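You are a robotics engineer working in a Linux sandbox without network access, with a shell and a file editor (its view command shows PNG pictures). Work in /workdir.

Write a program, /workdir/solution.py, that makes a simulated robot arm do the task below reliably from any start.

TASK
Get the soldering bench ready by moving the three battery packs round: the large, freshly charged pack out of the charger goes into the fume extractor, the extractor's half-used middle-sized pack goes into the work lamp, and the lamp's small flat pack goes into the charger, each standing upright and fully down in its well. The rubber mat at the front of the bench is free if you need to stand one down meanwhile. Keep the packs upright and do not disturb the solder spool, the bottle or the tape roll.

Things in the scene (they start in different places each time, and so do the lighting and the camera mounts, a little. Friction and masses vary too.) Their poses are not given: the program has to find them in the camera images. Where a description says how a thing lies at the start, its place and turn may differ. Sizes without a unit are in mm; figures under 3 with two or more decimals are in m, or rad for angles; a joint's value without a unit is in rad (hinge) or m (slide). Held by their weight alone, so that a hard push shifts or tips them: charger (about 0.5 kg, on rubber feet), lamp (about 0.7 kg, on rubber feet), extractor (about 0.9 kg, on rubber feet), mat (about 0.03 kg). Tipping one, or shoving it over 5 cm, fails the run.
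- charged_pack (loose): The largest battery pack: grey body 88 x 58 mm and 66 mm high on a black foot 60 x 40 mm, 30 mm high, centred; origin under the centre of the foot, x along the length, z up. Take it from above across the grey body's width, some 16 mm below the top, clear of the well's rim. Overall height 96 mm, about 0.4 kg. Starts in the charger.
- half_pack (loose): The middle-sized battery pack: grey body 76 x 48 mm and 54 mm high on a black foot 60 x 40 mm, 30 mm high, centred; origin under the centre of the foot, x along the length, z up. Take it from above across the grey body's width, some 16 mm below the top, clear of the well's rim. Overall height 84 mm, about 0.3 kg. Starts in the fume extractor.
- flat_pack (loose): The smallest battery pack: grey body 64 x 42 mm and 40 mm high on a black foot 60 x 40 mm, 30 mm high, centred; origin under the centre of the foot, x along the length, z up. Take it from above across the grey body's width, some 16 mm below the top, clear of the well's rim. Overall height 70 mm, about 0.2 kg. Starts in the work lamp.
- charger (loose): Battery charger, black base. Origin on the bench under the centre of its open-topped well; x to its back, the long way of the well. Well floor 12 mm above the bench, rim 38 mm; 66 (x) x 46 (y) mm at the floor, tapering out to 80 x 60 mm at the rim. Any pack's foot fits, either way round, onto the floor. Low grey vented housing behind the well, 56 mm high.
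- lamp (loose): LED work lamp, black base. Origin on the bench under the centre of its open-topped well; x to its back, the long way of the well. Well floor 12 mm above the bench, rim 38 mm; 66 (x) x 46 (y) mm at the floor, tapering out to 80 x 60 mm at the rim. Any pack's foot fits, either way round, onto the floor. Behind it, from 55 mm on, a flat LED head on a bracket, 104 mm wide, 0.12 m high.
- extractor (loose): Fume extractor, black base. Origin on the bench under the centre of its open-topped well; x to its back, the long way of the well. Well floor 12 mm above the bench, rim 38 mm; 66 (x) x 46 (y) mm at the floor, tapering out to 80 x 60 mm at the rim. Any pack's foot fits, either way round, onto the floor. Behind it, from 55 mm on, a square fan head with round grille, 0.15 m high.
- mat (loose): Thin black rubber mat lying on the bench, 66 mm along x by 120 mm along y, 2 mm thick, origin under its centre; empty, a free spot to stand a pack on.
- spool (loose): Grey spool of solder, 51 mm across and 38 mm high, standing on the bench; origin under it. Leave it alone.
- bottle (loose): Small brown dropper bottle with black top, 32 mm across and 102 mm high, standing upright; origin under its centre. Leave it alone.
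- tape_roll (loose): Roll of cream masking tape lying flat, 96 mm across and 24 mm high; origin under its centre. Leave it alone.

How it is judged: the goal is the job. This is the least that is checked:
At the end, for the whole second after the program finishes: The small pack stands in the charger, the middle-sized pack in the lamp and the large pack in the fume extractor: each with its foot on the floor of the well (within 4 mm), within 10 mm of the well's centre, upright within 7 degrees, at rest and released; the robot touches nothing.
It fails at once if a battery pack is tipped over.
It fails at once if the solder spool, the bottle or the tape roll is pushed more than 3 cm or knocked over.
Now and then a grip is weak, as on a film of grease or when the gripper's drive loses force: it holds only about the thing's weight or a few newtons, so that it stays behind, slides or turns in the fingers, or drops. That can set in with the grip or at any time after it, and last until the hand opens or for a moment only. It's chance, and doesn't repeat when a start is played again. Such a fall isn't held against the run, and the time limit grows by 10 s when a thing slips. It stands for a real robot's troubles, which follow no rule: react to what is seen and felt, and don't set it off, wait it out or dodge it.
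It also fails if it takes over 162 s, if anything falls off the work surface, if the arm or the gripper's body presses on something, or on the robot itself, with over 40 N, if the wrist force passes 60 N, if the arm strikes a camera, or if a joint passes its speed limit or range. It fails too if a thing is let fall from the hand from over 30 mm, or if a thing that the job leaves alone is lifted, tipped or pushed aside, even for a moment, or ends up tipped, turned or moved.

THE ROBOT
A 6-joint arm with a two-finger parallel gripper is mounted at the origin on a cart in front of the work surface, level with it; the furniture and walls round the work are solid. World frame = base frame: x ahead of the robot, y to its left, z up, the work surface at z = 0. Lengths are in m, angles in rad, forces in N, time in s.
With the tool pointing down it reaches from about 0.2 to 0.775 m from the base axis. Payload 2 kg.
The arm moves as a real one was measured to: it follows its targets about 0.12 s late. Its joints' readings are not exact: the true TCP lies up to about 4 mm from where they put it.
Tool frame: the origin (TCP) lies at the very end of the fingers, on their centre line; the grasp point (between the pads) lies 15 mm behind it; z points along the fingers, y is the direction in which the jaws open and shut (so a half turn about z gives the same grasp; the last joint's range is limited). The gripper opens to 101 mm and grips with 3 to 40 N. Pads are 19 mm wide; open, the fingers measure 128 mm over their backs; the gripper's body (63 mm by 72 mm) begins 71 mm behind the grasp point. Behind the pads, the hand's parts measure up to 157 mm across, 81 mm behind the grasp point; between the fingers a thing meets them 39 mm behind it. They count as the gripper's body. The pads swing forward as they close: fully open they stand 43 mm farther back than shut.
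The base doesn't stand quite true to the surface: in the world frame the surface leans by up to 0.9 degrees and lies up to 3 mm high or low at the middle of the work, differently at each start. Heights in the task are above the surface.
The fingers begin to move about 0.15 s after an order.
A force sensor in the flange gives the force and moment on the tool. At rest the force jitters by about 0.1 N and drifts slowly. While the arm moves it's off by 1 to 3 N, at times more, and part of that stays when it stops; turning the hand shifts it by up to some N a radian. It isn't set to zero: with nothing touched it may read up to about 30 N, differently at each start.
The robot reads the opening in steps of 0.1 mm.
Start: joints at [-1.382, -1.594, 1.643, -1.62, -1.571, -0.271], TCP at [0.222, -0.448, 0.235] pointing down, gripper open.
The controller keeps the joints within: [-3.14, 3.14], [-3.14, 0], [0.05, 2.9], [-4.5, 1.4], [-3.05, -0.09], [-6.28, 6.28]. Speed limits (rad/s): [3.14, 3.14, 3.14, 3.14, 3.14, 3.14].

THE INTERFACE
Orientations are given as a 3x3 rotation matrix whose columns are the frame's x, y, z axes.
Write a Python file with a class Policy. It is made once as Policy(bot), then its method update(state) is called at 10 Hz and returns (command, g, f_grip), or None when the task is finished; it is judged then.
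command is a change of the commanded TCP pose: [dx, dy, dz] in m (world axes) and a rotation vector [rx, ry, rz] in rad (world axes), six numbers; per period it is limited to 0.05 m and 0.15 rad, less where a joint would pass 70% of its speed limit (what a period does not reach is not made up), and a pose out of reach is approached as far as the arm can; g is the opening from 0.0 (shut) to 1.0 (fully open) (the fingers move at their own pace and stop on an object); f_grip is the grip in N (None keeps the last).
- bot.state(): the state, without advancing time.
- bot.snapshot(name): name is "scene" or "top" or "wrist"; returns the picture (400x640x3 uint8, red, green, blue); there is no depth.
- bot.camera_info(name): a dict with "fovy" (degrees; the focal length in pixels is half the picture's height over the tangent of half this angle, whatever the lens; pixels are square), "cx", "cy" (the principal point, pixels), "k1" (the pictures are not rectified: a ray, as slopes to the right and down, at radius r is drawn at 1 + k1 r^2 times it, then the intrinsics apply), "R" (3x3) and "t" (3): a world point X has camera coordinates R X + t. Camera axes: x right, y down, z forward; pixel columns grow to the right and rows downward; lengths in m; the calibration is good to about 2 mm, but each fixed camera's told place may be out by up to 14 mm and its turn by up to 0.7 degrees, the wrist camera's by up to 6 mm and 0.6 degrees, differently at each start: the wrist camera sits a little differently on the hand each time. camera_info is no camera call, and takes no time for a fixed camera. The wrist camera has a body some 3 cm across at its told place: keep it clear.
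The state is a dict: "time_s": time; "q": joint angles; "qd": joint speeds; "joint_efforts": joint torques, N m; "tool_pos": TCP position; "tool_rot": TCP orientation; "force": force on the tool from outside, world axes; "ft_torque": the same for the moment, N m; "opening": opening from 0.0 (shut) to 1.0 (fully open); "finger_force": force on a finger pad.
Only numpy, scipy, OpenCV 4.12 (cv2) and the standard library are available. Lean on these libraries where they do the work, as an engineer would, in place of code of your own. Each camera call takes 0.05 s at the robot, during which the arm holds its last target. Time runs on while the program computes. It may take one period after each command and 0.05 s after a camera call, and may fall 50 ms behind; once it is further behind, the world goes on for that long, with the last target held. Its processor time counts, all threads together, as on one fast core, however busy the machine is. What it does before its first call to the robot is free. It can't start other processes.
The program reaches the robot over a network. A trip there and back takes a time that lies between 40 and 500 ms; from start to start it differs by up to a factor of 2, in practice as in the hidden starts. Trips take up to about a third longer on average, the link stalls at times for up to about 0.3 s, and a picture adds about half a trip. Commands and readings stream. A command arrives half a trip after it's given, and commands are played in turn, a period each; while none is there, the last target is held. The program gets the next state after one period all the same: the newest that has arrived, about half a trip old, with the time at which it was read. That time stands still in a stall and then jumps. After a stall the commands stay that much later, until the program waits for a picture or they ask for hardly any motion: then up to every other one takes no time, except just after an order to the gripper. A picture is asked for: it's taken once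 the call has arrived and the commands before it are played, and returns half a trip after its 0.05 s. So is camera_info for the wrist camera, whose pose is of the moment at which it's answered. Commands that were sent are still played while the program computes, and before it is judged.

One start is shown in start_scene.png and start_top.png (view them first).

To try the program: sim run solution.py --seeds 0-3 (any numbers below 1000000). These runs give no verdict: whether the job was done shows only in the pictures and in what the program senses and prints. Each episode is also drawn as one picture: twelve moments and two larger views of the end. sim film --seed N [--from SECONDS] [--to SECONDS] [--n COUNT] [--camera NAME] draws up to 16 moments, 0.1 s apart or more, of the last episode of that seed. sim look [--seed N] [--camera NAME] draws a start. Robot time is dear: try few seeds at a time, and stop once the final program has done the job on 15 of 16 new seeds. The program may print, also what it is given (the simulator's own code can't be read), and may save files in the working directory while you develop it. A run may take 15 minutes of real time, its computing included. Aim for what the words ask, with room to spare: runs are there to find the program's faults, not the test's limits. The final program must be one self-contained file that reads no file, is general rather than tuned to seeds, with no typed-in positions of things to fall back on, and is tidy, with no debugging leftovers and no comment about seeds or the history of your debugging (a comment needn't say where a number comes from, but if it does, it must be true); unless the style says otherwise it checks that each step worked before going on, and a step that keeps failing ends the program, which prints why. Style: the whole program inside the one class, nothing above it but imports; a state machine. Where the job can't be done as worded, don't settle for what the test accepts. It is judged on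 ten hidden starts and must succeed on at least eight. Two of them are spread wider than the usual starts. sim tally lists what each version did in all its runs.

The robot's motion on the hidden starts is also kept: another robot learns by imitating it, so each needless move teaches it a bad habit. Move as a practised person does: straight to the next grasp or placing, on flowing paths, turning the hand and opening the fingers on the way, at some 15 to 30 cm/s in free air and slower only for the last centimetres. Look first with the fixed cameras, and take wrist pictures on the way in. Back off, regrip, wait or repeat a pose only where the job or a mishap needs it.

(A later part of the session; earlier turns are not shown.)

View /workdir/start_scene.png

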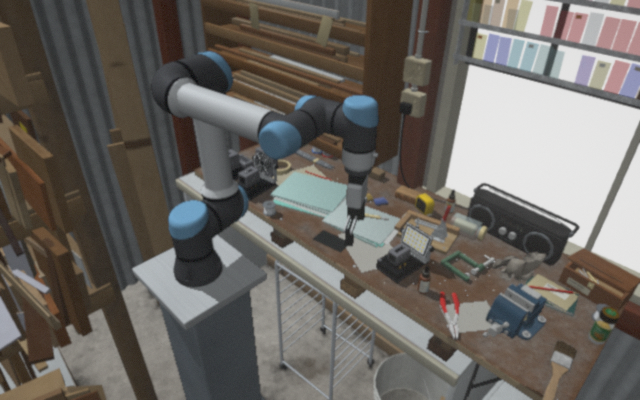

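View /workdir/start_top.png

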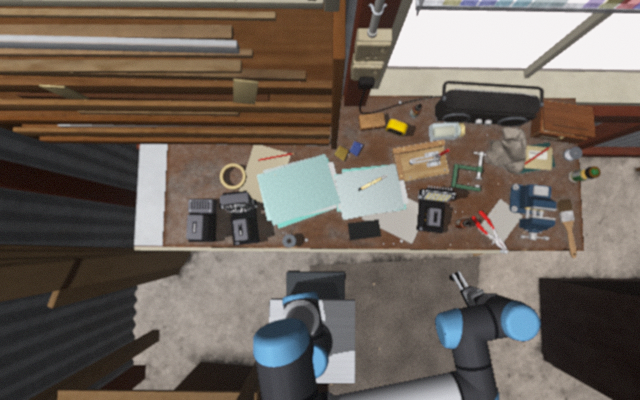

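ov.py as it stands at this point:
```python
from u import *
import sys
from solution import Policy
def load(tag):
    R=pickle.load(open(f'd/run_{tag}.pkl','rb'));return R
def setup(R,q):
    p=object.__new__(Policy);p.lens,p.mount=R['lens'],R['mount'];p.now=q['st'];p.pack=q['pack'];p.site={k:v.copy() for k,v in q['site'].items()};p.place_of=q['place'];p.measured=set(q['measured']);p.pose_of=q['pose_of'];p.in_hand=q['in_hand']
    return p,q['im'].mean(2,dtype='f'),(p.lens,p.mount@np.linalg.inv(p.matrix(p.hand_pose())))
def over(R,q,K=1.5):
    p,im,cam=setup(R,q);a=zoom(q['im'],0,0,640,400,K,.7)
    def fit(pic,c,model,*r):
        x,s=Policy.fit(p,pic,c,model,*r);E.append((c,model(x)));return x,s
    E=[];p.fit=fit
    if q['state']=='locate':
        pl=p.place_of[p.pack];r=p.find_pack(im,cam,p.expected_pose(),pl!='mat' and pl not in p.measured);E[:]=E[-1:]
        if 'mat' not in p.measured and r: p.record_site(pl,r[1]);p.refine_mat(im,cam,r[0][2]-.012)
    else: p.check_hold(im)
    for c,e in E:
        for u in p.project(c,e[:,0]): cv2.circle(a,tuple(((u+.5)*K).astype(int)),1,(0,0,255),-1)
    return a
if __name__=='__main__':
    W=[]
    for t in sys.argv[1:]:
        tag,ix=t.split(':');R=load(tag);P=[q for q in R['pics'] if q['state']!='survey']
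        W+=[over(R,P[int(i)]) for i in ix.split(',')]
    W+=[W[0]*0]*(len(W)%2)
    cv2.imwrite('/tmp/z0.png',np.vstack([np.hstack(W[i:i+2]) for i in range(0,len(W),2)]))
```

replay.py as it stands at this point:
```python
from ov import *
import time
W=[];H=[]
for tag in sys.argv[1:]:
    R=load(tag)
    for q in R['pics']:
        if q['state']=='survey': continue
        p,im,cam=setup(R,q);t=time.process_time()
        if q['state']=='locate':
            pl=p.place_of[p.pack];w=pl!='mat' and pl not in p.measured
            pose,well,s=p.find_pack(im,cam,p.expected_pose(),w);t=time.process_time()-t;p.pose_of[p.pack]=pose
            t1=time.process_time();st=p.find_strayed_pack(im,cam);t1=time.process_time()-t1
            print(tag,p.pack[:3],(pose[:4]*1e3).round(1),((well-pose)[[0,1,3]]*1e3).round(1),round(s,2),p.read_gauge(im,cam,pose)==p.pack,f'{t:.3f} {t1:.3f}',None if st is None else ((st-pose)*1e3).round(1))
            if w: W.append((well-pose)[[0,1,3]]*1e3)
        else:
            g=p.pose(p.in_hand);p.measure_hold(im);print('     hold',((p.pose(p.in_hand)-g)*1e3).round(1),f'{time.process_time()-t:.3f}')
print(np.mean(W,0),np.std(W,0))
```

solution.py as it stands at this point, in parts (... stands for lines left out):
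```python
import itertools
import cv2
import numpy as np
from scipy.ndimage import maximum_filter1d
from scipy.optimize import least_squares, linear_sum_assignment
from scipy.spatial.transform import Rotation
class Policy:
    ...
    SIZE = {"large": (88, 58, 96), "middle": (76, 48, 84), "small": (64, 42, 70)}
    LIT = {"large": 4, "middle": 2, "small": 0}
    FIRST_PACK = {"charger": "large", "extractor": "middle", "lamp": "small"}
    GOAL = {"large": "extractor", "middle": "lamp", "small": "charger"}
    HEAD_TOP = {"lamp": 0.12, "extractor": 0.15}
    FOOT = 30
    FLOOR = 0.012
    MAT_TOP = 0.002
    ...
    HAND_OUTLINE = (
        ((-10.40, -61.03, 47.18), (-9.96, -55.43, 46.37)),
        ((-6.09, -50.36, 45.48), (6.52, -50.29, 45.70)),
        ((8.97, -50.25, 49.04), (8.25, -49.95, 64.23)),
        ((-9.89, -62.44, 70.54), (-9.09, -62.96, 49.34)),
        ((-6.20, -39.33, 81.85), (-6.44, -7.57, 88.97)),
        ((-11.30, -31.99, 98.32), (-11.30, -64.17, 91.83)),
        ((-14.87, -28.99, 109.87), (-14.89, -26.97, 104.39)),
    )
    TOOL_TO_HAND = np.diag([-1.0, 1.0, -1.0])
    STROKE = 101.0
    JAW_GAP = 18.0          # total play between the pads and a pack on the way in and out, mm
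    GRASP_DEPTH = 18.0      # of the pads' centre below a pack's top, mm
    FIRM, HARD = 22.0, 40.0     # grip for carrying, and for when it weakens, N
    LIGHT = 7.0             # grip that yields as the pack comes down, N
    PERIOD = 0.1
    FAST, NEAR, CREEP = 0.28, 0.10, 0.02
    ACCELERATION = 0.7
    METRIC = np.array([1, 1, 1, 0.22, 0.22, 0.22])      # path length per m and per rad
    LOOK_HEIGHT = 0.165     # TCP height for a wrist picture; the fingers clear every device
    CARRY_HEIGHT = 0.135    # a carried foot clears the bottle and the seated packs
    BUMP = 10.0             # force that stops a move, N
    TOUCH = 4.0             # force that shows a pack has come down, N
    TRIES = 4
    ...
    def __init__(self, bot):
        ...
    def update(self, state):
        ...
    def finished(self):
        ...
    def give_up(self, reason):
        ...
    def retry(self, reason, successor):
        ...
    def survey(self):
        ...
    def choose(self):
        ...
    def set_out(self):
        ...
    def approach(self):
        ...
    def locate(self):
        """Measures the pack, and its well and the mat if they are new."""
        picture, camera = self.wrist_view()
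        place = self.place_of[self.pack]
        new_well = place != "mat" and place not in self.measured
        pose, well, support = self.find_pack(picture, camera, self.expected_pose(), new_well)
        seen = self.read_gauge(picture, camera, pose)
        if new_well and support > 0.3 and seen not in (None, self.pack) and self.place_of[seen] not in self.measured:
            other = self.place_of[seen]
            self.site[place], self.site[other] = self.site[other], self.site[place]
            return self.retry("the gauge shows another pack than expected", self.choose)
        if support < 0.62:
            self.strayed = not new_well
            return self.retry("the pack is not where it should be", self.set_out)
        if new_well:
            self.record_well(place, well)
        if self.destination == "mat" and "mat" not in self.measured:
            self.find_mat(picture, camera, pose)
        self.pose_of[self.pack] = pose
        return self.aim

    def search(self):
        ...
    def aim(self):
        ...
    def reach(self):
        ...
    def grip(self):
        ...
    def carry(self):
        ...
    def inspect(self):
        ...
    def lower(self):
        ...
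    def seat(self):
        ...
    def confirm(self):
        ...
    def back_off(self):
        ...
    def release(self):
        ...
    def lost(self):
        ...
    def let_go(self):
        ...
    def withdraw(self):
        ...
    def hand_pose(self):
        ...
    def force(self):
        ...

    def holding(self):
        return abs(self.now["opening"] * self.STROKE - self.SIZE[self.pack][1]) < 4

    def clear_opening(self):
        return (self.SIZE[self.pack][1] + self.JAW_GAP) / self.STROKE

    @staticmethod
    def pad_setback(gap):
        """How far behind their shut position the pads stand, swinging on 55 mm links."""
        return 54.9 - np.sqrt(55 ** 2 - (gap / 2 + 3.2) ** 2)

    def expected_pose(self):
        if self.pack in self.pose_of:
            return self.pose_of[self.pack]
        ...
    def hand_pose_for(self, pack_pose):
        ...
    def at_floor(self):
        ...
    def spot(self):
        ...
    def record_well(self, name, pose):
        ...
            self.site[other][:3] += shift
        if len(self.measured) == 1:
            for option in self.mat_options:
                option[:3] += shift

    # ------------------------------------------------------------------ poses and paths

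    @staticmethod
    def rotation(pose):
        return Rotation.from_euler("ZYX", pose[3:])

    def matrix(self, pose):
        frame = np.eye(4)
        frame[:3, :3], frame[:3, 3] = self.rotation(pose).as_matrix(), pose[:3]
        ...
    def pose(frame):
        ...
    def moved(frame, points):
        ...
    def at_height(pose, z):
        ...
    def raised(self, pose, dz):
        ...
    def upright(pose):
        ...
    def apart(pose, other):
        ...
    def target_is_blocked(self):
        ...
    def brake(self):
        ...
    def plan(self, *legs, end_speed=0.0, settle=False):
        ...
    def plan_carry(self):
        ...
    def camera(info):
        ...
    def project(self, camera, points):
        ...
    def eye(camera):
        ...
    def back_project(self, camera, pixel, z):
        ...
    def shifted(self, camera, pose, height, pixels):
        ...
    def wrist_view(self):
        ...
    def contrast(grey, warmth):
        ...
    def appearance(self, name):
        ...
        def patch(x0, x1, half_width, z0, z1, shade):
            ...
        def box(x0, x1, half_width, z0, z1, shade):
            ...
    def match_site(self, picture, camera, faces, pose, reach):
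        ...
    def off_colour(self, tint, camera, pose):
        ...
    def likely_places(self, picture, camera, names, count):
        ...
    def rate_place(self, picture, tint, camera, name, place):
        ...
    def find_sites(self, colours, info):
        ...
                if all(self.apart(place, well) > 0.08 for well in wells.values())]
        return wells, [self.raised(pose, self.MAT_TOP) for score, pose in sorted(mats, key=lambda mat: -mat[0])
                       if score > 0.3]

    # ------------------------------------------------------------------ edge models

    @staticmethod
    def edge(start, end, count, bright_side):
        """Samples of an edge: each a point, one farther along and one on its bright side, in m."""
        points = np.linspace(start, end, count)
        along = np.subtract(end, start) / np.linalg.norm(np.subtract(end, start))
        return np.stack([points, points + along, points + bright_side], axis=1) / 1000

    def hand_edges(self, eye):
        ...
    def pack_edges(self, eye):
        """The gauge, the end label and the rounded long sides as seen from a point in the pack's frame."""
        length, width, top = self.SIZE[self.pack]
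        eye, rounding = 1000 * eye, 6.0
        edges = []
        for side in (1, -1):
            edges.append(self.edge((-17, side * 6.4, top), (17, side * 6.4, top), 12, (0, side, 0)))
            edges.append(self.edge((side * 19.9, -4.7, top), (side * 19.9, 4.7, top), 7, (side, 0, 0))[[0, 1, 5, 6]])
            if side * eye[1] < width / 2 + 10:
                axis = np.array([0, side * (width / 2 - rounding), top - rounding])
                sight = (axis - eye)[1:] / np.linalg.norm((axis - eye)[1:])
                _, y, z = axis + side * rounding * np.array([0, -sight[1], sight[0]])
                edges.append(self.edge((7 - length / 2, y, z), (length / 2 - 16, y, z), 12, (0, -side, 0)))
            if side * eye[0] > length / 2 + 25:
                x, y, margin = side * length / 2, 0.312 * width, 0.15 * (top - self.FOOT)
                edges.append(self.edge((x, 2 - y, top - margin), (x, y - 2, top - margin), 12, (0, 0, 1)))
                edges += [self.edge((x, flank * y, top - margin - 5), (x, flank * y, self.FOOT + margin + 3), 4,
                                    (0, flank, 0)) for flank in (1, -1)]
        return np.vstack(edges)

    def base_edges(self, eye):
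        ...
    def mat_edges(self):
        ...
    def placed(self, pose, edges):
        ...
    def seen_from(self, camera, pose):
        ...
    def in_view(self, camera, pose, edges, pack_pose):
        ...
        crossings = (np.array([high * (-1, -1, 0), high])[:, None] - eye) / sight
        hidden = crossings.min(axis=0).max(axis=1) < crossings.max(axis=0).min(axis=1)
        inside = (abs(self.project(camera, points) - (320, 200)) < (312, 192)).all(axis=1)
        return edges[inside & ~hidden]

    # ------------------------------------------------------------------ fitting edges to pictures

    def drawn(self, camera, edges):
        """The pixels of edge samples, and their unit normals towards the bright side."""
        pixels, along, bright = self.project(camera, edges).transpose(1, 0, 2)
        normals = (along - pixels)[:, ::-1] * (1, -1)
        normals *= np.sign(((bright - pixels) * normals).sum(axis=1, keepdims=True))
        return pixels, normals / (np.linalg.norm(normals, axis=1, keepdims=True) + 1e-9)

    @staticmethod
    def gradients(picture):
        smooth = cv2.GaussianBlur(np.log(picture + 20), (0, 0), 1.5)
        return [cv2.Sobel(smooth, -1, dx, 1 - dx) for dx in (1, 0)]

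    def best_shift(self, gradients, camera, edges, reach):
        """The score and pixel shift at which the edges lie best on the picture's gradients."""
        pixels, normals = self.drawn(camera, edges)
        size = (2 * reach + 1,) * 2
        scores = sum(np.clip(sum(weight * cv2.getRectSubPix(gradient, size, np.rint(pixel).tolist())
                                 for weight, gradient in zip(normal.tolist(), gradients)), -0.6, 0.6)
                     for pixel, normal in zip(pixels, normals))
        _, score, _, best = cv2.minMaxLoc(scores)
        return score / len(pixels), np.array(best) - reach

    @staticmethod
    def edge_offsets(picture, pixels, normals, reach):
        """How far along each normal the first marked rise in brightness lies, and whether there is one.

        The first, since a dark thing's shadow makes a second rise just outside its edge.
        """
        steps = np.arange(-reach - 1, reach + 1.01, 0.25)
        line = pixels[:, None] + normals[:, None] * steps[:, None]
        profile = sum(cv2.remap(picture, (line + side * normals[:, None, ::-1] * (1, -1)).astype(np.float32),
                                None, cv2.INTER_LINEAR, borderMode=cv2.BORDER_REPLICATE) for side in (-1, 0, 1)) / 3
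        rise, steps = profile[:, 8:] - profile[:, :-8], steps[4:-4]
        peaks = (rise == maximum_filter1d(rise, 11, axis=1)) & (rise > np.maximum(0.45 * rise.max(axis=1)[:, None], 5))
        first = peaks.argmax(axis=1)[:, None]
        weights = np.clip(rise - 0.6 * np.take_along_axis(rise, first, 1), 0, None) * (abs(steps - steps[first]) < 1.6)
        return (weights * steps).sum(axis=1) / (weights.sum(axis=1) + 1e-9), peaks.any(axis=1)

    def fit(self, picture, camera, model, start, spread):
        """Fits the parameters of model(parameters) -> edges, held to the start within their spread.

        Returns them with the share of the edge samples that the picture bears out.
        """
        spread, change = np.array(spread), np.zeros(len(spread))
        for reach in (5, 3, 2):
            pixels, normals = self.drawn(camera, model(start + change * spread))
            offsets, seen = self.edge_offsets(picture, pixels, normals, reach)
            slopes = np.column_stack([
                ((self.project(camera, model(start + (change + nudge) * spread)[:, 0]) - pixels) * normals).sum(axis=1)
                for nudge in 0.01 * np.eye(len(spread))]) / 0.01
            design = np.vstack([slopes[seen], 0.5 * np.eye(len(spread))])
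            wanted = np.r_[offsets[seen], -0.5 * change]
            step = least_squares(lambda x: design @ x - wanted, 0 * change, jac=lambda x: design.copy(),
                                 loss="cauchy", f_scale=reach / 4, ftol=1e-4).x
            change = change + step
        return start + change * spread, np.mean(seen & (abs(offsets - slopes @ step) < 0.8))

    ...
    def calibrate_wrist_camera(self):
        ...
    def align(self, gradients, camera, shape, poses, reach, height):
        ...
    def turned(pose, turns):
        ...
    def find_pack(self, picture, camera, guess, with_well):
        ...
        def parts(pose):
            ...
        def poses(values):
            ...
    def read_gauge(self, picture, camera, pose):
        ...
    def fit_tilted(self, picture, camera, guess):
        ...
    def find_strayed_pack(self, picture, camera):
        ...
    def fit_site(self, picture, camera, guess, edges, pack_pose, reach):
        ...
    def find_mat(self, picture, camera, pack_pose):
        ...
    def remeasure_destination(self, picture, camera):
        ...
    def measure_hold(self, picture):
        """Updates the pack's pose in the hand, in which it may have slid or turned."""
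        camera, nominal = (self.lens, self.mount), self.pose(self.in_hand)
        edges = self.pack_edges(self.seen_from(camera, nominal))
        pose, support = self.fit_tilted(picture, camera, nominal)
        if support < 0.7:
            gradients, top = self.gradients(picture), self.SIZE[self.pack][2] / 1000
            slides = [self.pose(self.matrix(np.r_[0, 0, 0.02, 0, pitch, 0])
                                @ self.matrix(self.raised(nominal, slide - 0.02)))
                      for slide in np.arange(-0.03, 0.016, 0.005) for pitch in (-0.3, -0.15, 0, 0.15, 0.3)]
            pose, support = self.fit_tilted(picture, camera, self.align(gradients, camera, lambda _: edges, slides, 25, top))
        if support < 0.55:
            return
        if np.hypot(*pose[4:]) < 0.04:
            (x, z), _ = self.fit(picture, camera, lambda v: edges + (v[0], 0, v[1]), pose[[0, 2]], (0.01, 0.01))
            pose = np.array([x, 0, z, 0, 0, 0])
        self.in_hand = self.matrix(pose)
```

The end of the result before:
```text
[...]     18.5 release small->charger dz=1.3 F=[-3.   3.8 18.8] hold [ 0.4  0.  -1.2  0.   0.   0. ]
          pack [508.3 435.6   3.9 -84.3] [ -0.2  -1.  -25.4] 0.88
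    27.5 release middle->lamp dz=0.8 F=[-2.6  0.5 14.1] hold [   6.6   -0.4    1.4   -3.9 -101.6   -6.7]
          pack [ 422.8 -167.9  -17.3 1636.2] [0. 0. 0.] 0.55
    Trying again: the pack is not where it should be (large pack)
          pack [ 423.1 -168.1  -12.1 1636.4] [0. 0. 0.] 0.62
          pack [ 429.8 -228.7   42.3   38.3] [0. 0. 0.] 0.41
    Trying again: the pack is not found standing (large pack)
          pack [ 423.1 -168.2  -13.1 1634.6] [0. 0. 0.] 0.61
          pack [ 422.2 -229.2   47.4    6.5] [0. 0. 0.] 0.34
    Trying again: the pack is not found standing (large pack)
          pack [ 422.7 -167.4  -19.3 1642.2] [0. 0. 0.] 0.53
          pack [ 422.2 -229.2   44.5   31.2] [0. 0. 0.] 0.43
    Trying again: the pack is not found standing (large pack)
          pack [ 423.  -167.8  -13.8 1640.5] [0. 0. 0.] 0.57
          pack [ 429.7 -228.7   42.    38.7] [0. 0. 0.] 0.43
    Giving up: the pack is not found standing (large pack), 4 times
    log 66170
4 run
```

```bash
cd /workdir; python3 -c "
from ov import *
W=[];V=[]
for tag,i in (('71318',1),('71318',3),('71318',5),('66170',1),('66170',5),('94202',5)):
  R=load(tag);q=[q for q in R['pics'] if q['state']!='survey'][i];p,im,cam=setup(R,q);cam=(p.lens,p.mount);pose=p.pose(p.in_hand)
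  L,Wd,H=p.SIZE[p.pack];e=p.pack_edges(p.seen_from(cam,pose))
  v,s=p.fit(im,cam,lambda v:p.placed(pose,e)+(v[0],0,v[1]),np.zeros(2),(.01,.01));pose[[0,2]]+=v
  a=zoom(q['im'],240,100,200,170,3.2,.5)
  for u in p.project(cam,p.placed(pose,e[:,0])): cv2.circle(a,tuple(((u+.5-[240,100])*3.2).astype(int)),1,(0,0,255),-1)
  W.append(a)
  u=p.project(cam,p.placed(pose,np.array([(-L/2,0,H-z) for z in range(-4,24,2)])/1e3)).astype('f');print(p.pack,cv2.remap(cv2.blur(im,(21,1)),u[None],None,1).round())
for tag in ('71318','66170','94202'):
  R=load(tag);q=[q for q in R['pics'] if q['state']=='locate'][3];p,im,cam=setup(R,q);pose=p.find_pack(im,cam,p.expected_pose(),False)[0]
  a=zoom(q['im'],240,90,200,170,3.2,.6);print(p.expected_pose(),pose)
  for u in p.project(cam,p.placed(pose,p.pack_edges(p.seen_from(cam,pose))[:,0])): cv2.circle(a,tuple(((u+.5-[240,90])*3.2).astype(int)),1,(0,0,255),-1)
  V.append(a)
cv2.imwrite('/tmp/z1.png',np.vstack([np.hstack(W[:3]),np.hstack(W[3:]),np.hstack(V)]))"
```

View /tmp/z1.png

```text
small [[88. 86. 80. 72. 64. 50. 34. 32. 28. 26. 26. 26. 26. 26.]]
middle [[140. 132. 115.  96.  81.  70.  62.  52.  48.  40.  31.  29.  29.  29.]]
large [[145. 131. 104.  94.  82.  74.  72.  64.  56.  53.  46.  39.  37.  36.]]
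large [[156. 135. 109.  84.  69.  61.  56.  48.  45.  43.  32.  21.  17.  18.]]
middle [[114.  96.  82.  71.  52.  44.  36.  26.  23.  22.  23.  23.  22.  23.]]
middle [[101.  86.  73.  66.  57.  50.  44.  38.  36.  35.  34.  35.  34.  34.]]
[ 0.4011 -0.2899  0.0002  1.5225  0.      0.    ] [ 0.4011 -0.2864 -0.0094  1.5341  0.      0.    ]
[ 0.4257 -0.1626  0.0004  1.6084  0.      0.    ] [ 0.4229 -0.1686 -0.0173  1.6401  0.      0.    ]
[ 0.4296 -0.147   0.0012  1.546   0.      0.    ] [ 0.4264 -0.1445 -0.0092  1.5594  0.      0.    ]
```

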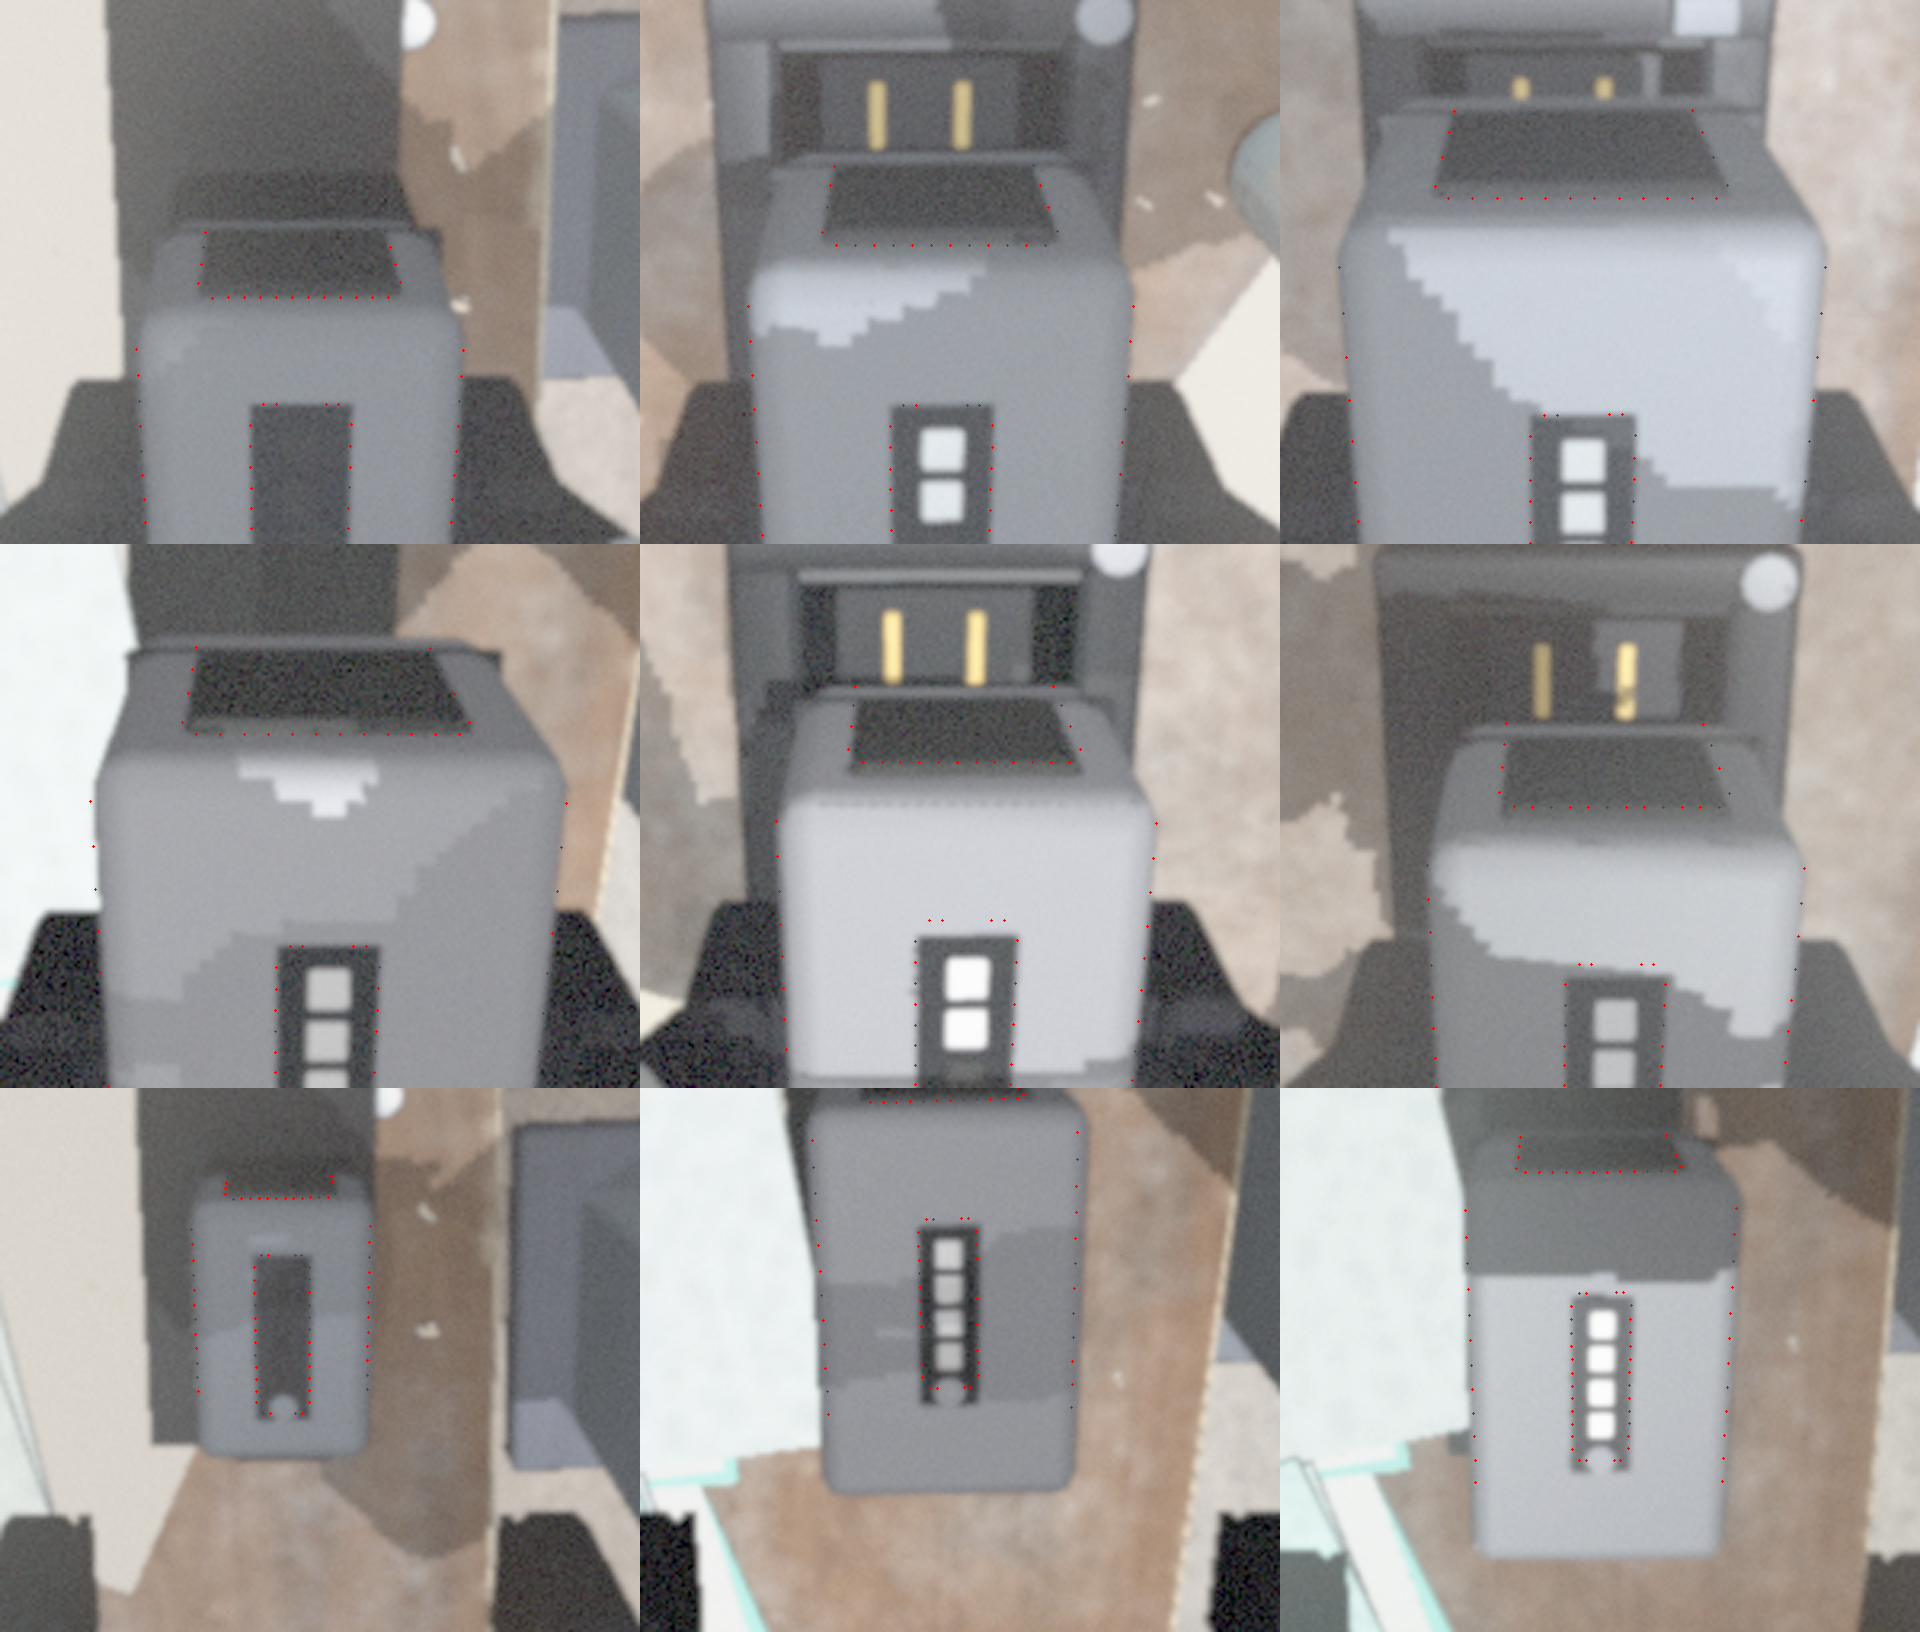

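```bash
cd /workdir; python3 - <<'E'
s=open('solution.py').read()
def rep(a,b):
    global s
    assert a in s,a
    s=s.replace(a,b)
def between(a,b,new):
    global s
    i=s.index(a);j=s.index(b,i);s=s[:i]+new+s[j:]
rep('''                x, y, margin = side * length / 2, 0.312 * width, 0.15 * (top - self.FOOT)
                edges.append(self.edge((x, 2 - y, top - margin), (x, y - 2, top - margin), 12, (0, 0, 1)))
                edges += [self.edge((x, flank * y, top - margin - 5), (x, flank * y, self.FOOT + margin + 3), 4,
                                    (0, flank, 0)) for flank in (1, -1)]
''','''                x, y = side * length / 2, 0.312 * width
                edges += [self.edge((x, flank * y, 0.8 * top), (x, flank * y, self.FOOT + 12), 5, (0, flank, 0))
                          for flank in (1, -1)]
''')
rep("(side * 19.9, -4.7, top), (side * 19.9, 4.7, top), 7, (side, 0, 0))[[0, 1, 5, 6]])","(side * 19.9, -5, top), (side * 19.9, 5, top), 15, (side, 0, 0))[[0, 1, 2, -3, -2, -1]])")
rep("(length / 2 - 16, y, z), 12, (0, -side, 0)))","(length / 2 - 16, y, z), 12))")
rep('''    def edge(start, end, count, bright_side):
        """Samples of an edge: each a point, one farther along and one on its bright side, in m."""''','''    def edge(start, end, count, bright_side=(0, 0, 0)):
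        """Samples of an edge: each a point, one farther along and one on its bright side if known, in m."""''')
between("    def drawn(self","    @staticmethod\n    def gradients",'''    def drawn(self, camera, edges):
        """The pixels of edge samples, their unit normals towards the bright side, and where that is unknown."""
        pixels, along, bright = self.project(camera, edges).transpose(1, 0, 2)
        normals = (along - pixels)[:, ::-1] * (1, -1)
        side = ((bright - pixels) * normals).sum(axis=1)
        normals[side < 0] *= -1
        return pixels, normals / (np.linalg.norm(normals, axis=1, keepdims=True) + 1e-9), abs(side) < 1e-6

''')
between("        pixels, normals = self.drawn(camera, edges)\n        size","    @staticmethod\n    def edge_offsets",'''        scores = np.zeros((2 * reach + 1,) * 2, np.float32)
        for pixel, normal, either_way in zip(*self.drawn(camera, edges)):
            across, down = (cv2.getRectSubPix(gradient, scores.shape, np.rint(pixel).tolist()) for gradient in gradients)
            rise = np.clip(cv2.addWeighted(across, normal[0], down, normal[1], 0), -0.6, 0.6)
            scores += 0.6 * abs(rise) if either_way else rise
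        _, score, _, best = cv2.minMaxLoc(scores)
        return score / len(edges), np.array(best) - reach

''')
rep("def edge_offsets(picture, pixels, normals, reach):","def edge_offsets(picture, pixels, normals, either_way, reach):")
rep('''steps[4:-4]
''','''steps[4:-4]
        flipped = either_way & (-rise.min(axis=1) > rise.max(axis=1))
        rise[flipped] = -rise[flipped, ::-1]
''')
rep('''        return (weights * steps).sum(axis=1) / (weights.sum(axis=1) + 1e-9), peaks.any(axis=1)
''','''        offsets = (weights * steps).sum(axis=1) / (weights.sum(axis=1) + 1e-9)
        return np.where(flipped, -offsets, offsets), peaks.any(axis=1)
''')
rep("pixels, normals = self.drawn(camera, model(","pixels, normals, either_way = self.drawn(camera, model(")
rep("picture, pixels, normals, reach)","picture, pixels, normals, either_way, reach)")
rep("        if support < 0.7:\n            gradients","        if support < 0.7 or self.read_gauge(picture, camera, pose) != self.pack:\n            gradients")
rep("        if support < 0.62:\n","        if support < 0.55 or not (new_well or seen == self.pack):\n")
open('solution.py','w').write(s)
s=open('replay.py').read()
rep("if w: W.append","if not w: print('    moved',((pose-p.expected_pose())*1e3).round(1)) if 0 else print('     from expected',((pose-q['pose_of'][p.pack])[:4]*1e3).round(1))\n            if w: W.append")
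rep("p.measure_hold(im);print('     hold',","p.strayed=False;p.measure_hold(im);print('     hold',round(p.fit_tilted(im,(p.lens,p.mount),p.pose(p.in_hand))[1],2),")
open('replay.py','w').write(s)
E
python3 replay.py 97209 94202 71318 66170 79664 44761 80216 3381 33350 12961 1489| cut -c1-150
```

```text
97209 lar [ 417.7 -419.6   11.9  -95.9] [ 1.7 -0.2  3.4] 0.92 True 0.040 0.041 [ 0.3  0.  -1.5 -0.6  0.   0. ]
     hold 0.91 [-2.8  0.   2.5  0.   0.   0. ] 0.023
97209 sma [ 515.   416.9    7.9 -114.5] [-0.9 -2.3 22.8] 0.92 True 0.036 0.038 [ 0.2  0.  -0.5 -0.5  0.   0. ]
     hold 0.97 [0.3 0.  0.5 0.  0.  0. ] 0.021
     hold 0.93 [-1.6  0.5  0.5  3.5 24.3  7.4] 0.018
     hold 0.97 [-3.8  0.8 -2.   5.7 88.8  8.7] 0.018
97209 mid [415.4 287.4   7.7  35.9] [-1.1  0.1 -9.5] 0.97 True 0.037 0.037 [ 0.4  0.1 -1.2  0.6  0.   0. ]
     hold 0.91 [0.1 0.  1.  0.  0.  0. ] 0.021
     hold 0.99 [-0.6  0.  -4.4  0.   0.   0. ] 0.021
97209 lar [ 413.3 -160.2    0.2 1557.4] [0. 0. 0.] 0.8 True 0.026 0.038 [-0.  0. -0.  0.  0.  0.]
     from expected [0. 0. 0. 0.]
     hold 0.87 [-4.1  0.   7.6  0.   0.   0. ] 0.022
94202 lar [ 424.5 -450.6    9.9  -49.9] [ 2.5 -1.4 13.8] 0.81 True 0.037 0.040 [ 0.   0.  -0.1 -0.4  0.   0. ]
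     hold 0.87 [-0.9  0.   1.4  0.   0.   0. ] 0.023
94202 sma [477.8 460.8  16.1 108.3] [-0.6  1.4  7. ] 0.93 True 0.037 0.037 [ 0.3  0.1 -0.7 -0.9  0.   0. ]
     hold 0.99 [-0.7  0.   0.   0.   0.   0. ] 0.021
94202 mid [443.5 269.5  14.5  -0. ] [ 1.6 -0.6 29.6] 0.95 True 0.034 0.036 [ 0.4  0.1 -1.2 -0.   0.   0. ]
     hold 0.9 [0.3 0.  0.1 0.  0.  0. ] 0.021
94202 lar [ 426.7 -146.7    1.  1550.6] [0. 0. 0.] 0.8 True 0.026 0.039 [-0.  0. -0. -0.  0.  0.]
     from expected [0. 0. 0. 0.]
     hold 0.81 [-3.3  0.  11.9  0.   0.   0. ] 0.025
71318 sma [ 413.  -495.5   12.4   97.3] [  2.5   1.7 -12.5] 0.96 True 0.036 0.035 [ 0.4  0.1 -1.2  0.5  0.   0. ]
     hold 0.94 [-0.2  0.  -0.8  0.   0.   0. ] 0.022
71318 mid [420.2 465.3   7.4  10.6] [ 1.6 -1.6  4.8] 0.84 True 0.036 0.039 [ 0.7  0.1 -2.8 -1.3  0.   0. ]
     hold 0.94 [-1.4  0.  -0.   0.   0.   0. ] 0.023
71318 lar [493.9 317.1   7.8  -8.2] [-0.7 -0.  -6.5] 0.83 True 0.036 0.038 [ 1.  -0.1 -3.5 -3.2  0.   0. ]
     hold 0.89 [-2.5  0.   1.3  0.   0.   0. ] 0.022
71318 sma [ 401.  -287.2   -5.7 1531.2] [0. 0. 0.] 0.8 True 0.025 0.041 [ 0.  0. -0.  0.  0.  0.]
     from expected [0. 0. 0. 0.]
     hold 0.93 [-3.3  0.  10.4  0.   0.   0. ] 0.023
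66170 lar [ 424.3 -420.7   10.7   19.3] [-0.2 -1.   3.6] 0.93 True 0.035 0.038 [ 0.2 -0.  -0.9  0.4  0.   0. ]
     hold 0.9 [-0.6  0.   1.7  0.   0.   0. ] 0.023
66170 sma [431.  283.6   7.8  42.4] [  1.2  -0.4 -10.2] 0.93 True 0.036 0.037 [ 0.8  0.2 -2.6  1.3  0.   0. ]
     hold 0.94 [ 0.2  0.  -1.1  0.   0.   0. ] 0.023
66170 mid [508.1 436.3   4.4 -85.2] [  0.2  -1.  -25.1] 0.97 True 0.037 0.036 [ 0.8 -0.  -2.5  0.9  0.   0. ]
     hold 0.91 [-0.2  0.   1.3  0.   0.   0. ] 0.023
66170 lar [ 423.6 -171.5    0.4 1621.3] [0. 0. 0.] 0.96 True 0.026 0.036 [ 0. -0.  0. -0.  0.  0.]
     from expected [0. 0. 0. 0.]
     hold 0.31 [0. 0. 0. 0. 0. 0.] 0.096
     hold 0.27 [0. 0. 0. 0. 0. 0.] 0.095
     hold 0.34 [0. 0. 0. 0. 0. 0.] 0.096
     hold 0.3 [0. 0. 0. 0. 0. 0.] 0.104
79664 lar [ 417.8 -425.9    5.4  -70.6] [  1.2   0.9 -15.5] 0.89 True 0.035 0.037 [-0.  -0.  -0.   0.5  0.   0. ]
     hold 0.9 [-2.2  0.   1.3  0.   0.   0. ] 0.022
79664 sma [429.3 501.5  16.6  74.8] [ 1.9  0.1 29.5] 0.99 True 0.035 0.035 [-0.1 -0.   0.3 -0.3  0.   0. ]
     hold 0.93 [0.1 0.  1.1 0.  0.  0. ] 0.022
79664 mid [441.9 288.7  14.5 -66.7] [-0.5  0.1 24.8] 0.92 True 0.035 0.036 [ 0.1  0.  -0.2 -0.3  0.   0. ]
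     hold 0.87 [0.4 0.  1.7 0.  0.  0. ] 0.022
79664 lar [ 394.7 -292.1   -3.7  -51.7] [0. 0. 0.] 1.0 True 0.025 0.037 [ 0. -0. -0.  0.  0.  0.]
     from expected [0. 0. 0. 0.]
     hold 0.91 [ 0.8  4.3  2.4  4.  -9.8 52.9] 0.020
44761 lar [ 454.6 -392.7    8.8  -85.7] [-0.2 -0.9  7.8] 0.92 True 0.036 0.042 [ 0.4  0.  -1.1  0.3  0.   0. ]
     hold 0.89 [-2.5  0.   0.8  0.   0.   0. ] 0.023
44761 sma [ 449.2  430.2   12.1 -107.3] [ -1.4  -1.9 -10.1] 0.97 True 0.037 0.035 [ 0.   0.  -0.1  0.4  0.   0. ]
     hold 0.99 [0.1 0.  1.7 0.  0.  0. ] 0.021
44761 mid [468.7 272.6  11.3  81.9] [ 1.5 -1.  17.7] 0.97 True 0.035 0.035 [ 0.1  0.  -0.3 -0.1  0.   0. ]
     hold 0.93 [-0.1  0.   1.5  0.   0.   0. ] 0.021
44761 lar [ 433.2 -249.6   -1.7  162.6] [0. 0. 0.] 1.0 True 0.024 0.037 [-0. -0.  0.  0.  0.  0.]
     from expected [0. 0. 0. 0.]
     hold 0.84 [ 0.4  4.2  2.6  1.7  1.1 50.4] 0.019
80216 mid [ 424.2 -500.2   11.4  130.6] [  0.2   0.6 -12.1] 0.99 True 0.037 0.040 [ 0.6  0.1 -2.6  0.8  0.   0. ]
     hold 0.89 [-1.4  0.   0.1  0.   0.   0. ] 0.025
80216 lar [ 412.2  502.5    5.4 -106.2] [-0.  -2.2 25.9] 0.95 True 0.041 0.042 [ 0.2  0.  -0.6 -0.1  0.   0. ]
     hold 0.81 [0.5 0.  1.3 0.  0.  0. ] 0.024
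80216 sma [442.7 340.6   7.5 118.5] [ 2.5  0.8 20.7] 0.92 True 0.038 0.038 [-0.2 -0.1  0.5 -0.5  0.   0. ]
     hold 0.96 [-0.   0.   0.3  0.   0.   0. ] 0.022
80216 mid [ 413.3 -141.6   -2.4  146.2] [0. 0. 0.] 0.89 True 0.025 0.037 [ 0.  0. -0.  0.  0.  0.]
     from expected [0. 0. 0. 0.]
     hold 0.9 [0.  0.  3.8 0.  0.  0. ] 0.025
3381 sma [ 445.2 -403.1   12.6  129.7] [ 0.7 -0.7 -3.5] 0.89 True 0.036 0.039 [-0.6 -0.3  1.7 -0.2  0.   0. ]
     hold 0.94 [-2.2  0.   0.8  0.   0.   0. ] 0.022
3381 mid [417.  452.4   4.3 -48.2] [ 2.5 -0.4  1.4] 1.0 True 0.036 0.036 [ 0.2  0.  -0.5  0.4  0.   0. ]
     hold 0.9 [0.4 0.  1.3 0.  0.  0. ] 0.021
3381 lar [499.  272.5   6.8  53.3] [  2.5   0.9 -17.8] 0.96 True 0.034 0.035 [ 0.1  0.  -0.3  0.4  0.   0. ]
     hold 0.86 [-0.6  0.   2.   0.   0.   0. ] 0.022
3381 sma [ 394.1 -288.4    1.4  -27.9] [0. 0. 0.] 0.94 True 0.024 0.034 [-0. -0.  0. -0.  0.  0.]
     from expected [0. 0. 0. 0.]
     hold 0.9 [-0.3  0.   2.1  0.   0.   0. ] 0.020
33350 sma [ 411.7 -429.3   15.4  -23.8] [-0.9  0.6 -1.9] 0.98 True 0.034 0.034 [ 0.1 -0.  -0.2  0.1  0.   0. ]
     hold 0.93 [-1.7  0.   0.3  0.   0.   0. ] 0.020
33350 mid [517.3 495.5   6.5  79.9] [-0.1 -0.2 -8.4] 0.92 True 0.034 0.035 [ 0.7  0.  -2.1 -1.   0.   0. ]
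     hold 0.93 [-0.7  0.   1.2  0.   0.   0. ] 0.020
33350 lar [414.  247.6  10.5 -19.1] [ 0.1 -1.3 -8.7] 0.87 True 0.035 0.036 [ 0.7  0.1 -1.8 -0.   0.   0. ]
     hold 0.89 [-0.2  0.   1.9  0.   0.   0. ] 0.022
33350 sma [ 397.1 -203.     1.5  -81.3] [0. 0. 0.] 0.9 True 0.025 0.036 [ 0.  0. -0.  0.  0.  0.]
     from expected [0. 0. 0. 0.]
     hold 0.9 [-0.3  0.   4.5  0.   0.   0. ] 0.021
12961 sma [425.8 246.   16.6 -59. ] [ -1.   -3.7 -20.9] 0.8 True 0.036 0.038 [ 0.7  0.1 -2.4 -6.9  0.   0. ]
     hold 0.86 [ -1.4  -3.7   4.2  -7.4   0.1 -68.1] 0.020
12961 mid [ 417.7 -488.4    4.7  -31.6] [ 1.   0.8 19.4] 0.94 True 0.036 0.037 [ 0.3  0.  -0.9 -1.1  0.   0. ]
     hold 0.91 [-0.9  0.   2.5 -0.   0.   0. ] 0.022
12961 lar [543.3 429.6  13.1 -18.5] [-1.5  0.3  0.9] 0.96 True 0.036 0.037 [ 0.2 -0.  -0.6 -0.1  0.   0. ]
     hold 0.89 [-1.4  0.   3.8  0.   0.   0. ] 0.022
12961 sma [ 392.7 -344.9   -5.  -185.9] [0. 0. 0.] 0.96 True 0.024 0.035 [ 0. -0. -0.  0.  0.  0.]
     from expected [0. 0. 0. 0.]
     hold 0.96 [-0.2  0.   2.8  0.   0.   0. ] 0.021
1489 sma [ 419.6 -415.9    5.4  -70.4] [  0.2   0.8 -11.2] 0.96 True 0.035 0.035 [-0.6 -0.1  1.7  1.   0.   0. ]
     hold 0.94 [-1.2  0.   3.   0.   0.   0. ] 0.021
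1489 mid [411.1 280.    8.5  -8.7] [ 1.1 -0.6 27.4] 0.97 True 0.035 0.035 [-0.  -0.   0.1 -0.4  0.   0. ]
     hold 0.93 [-0.8  0.   3.2 -0.   0.   0. ] 0.022
1489 lar [458.4 409.3   9.3  40.6] [ 1.4 -1.  11.6] 0.94 True 0.035 0.036 [ 0.1  0.  -0.2 -0.4  0.   0. ]
     hold 0.86 [-0.1  0.   0.7  0.   0.   0. ] 0.022
1489 sma [ 383.4 -171.1   -4.6   35.5] [0. 0. 0.] 0.99 True 0.024 0.035 [-0. -0.  0. -0.  0.  0.]
     from expected [0. 0. 0. 0.]
     hold 0.96 [ 0.  -0.   0.7 -0.   0.   0. ] 0.021
[ 0.5759 -0.4134  2.9861] [ 1.2422  1.1563 15.7292]
```

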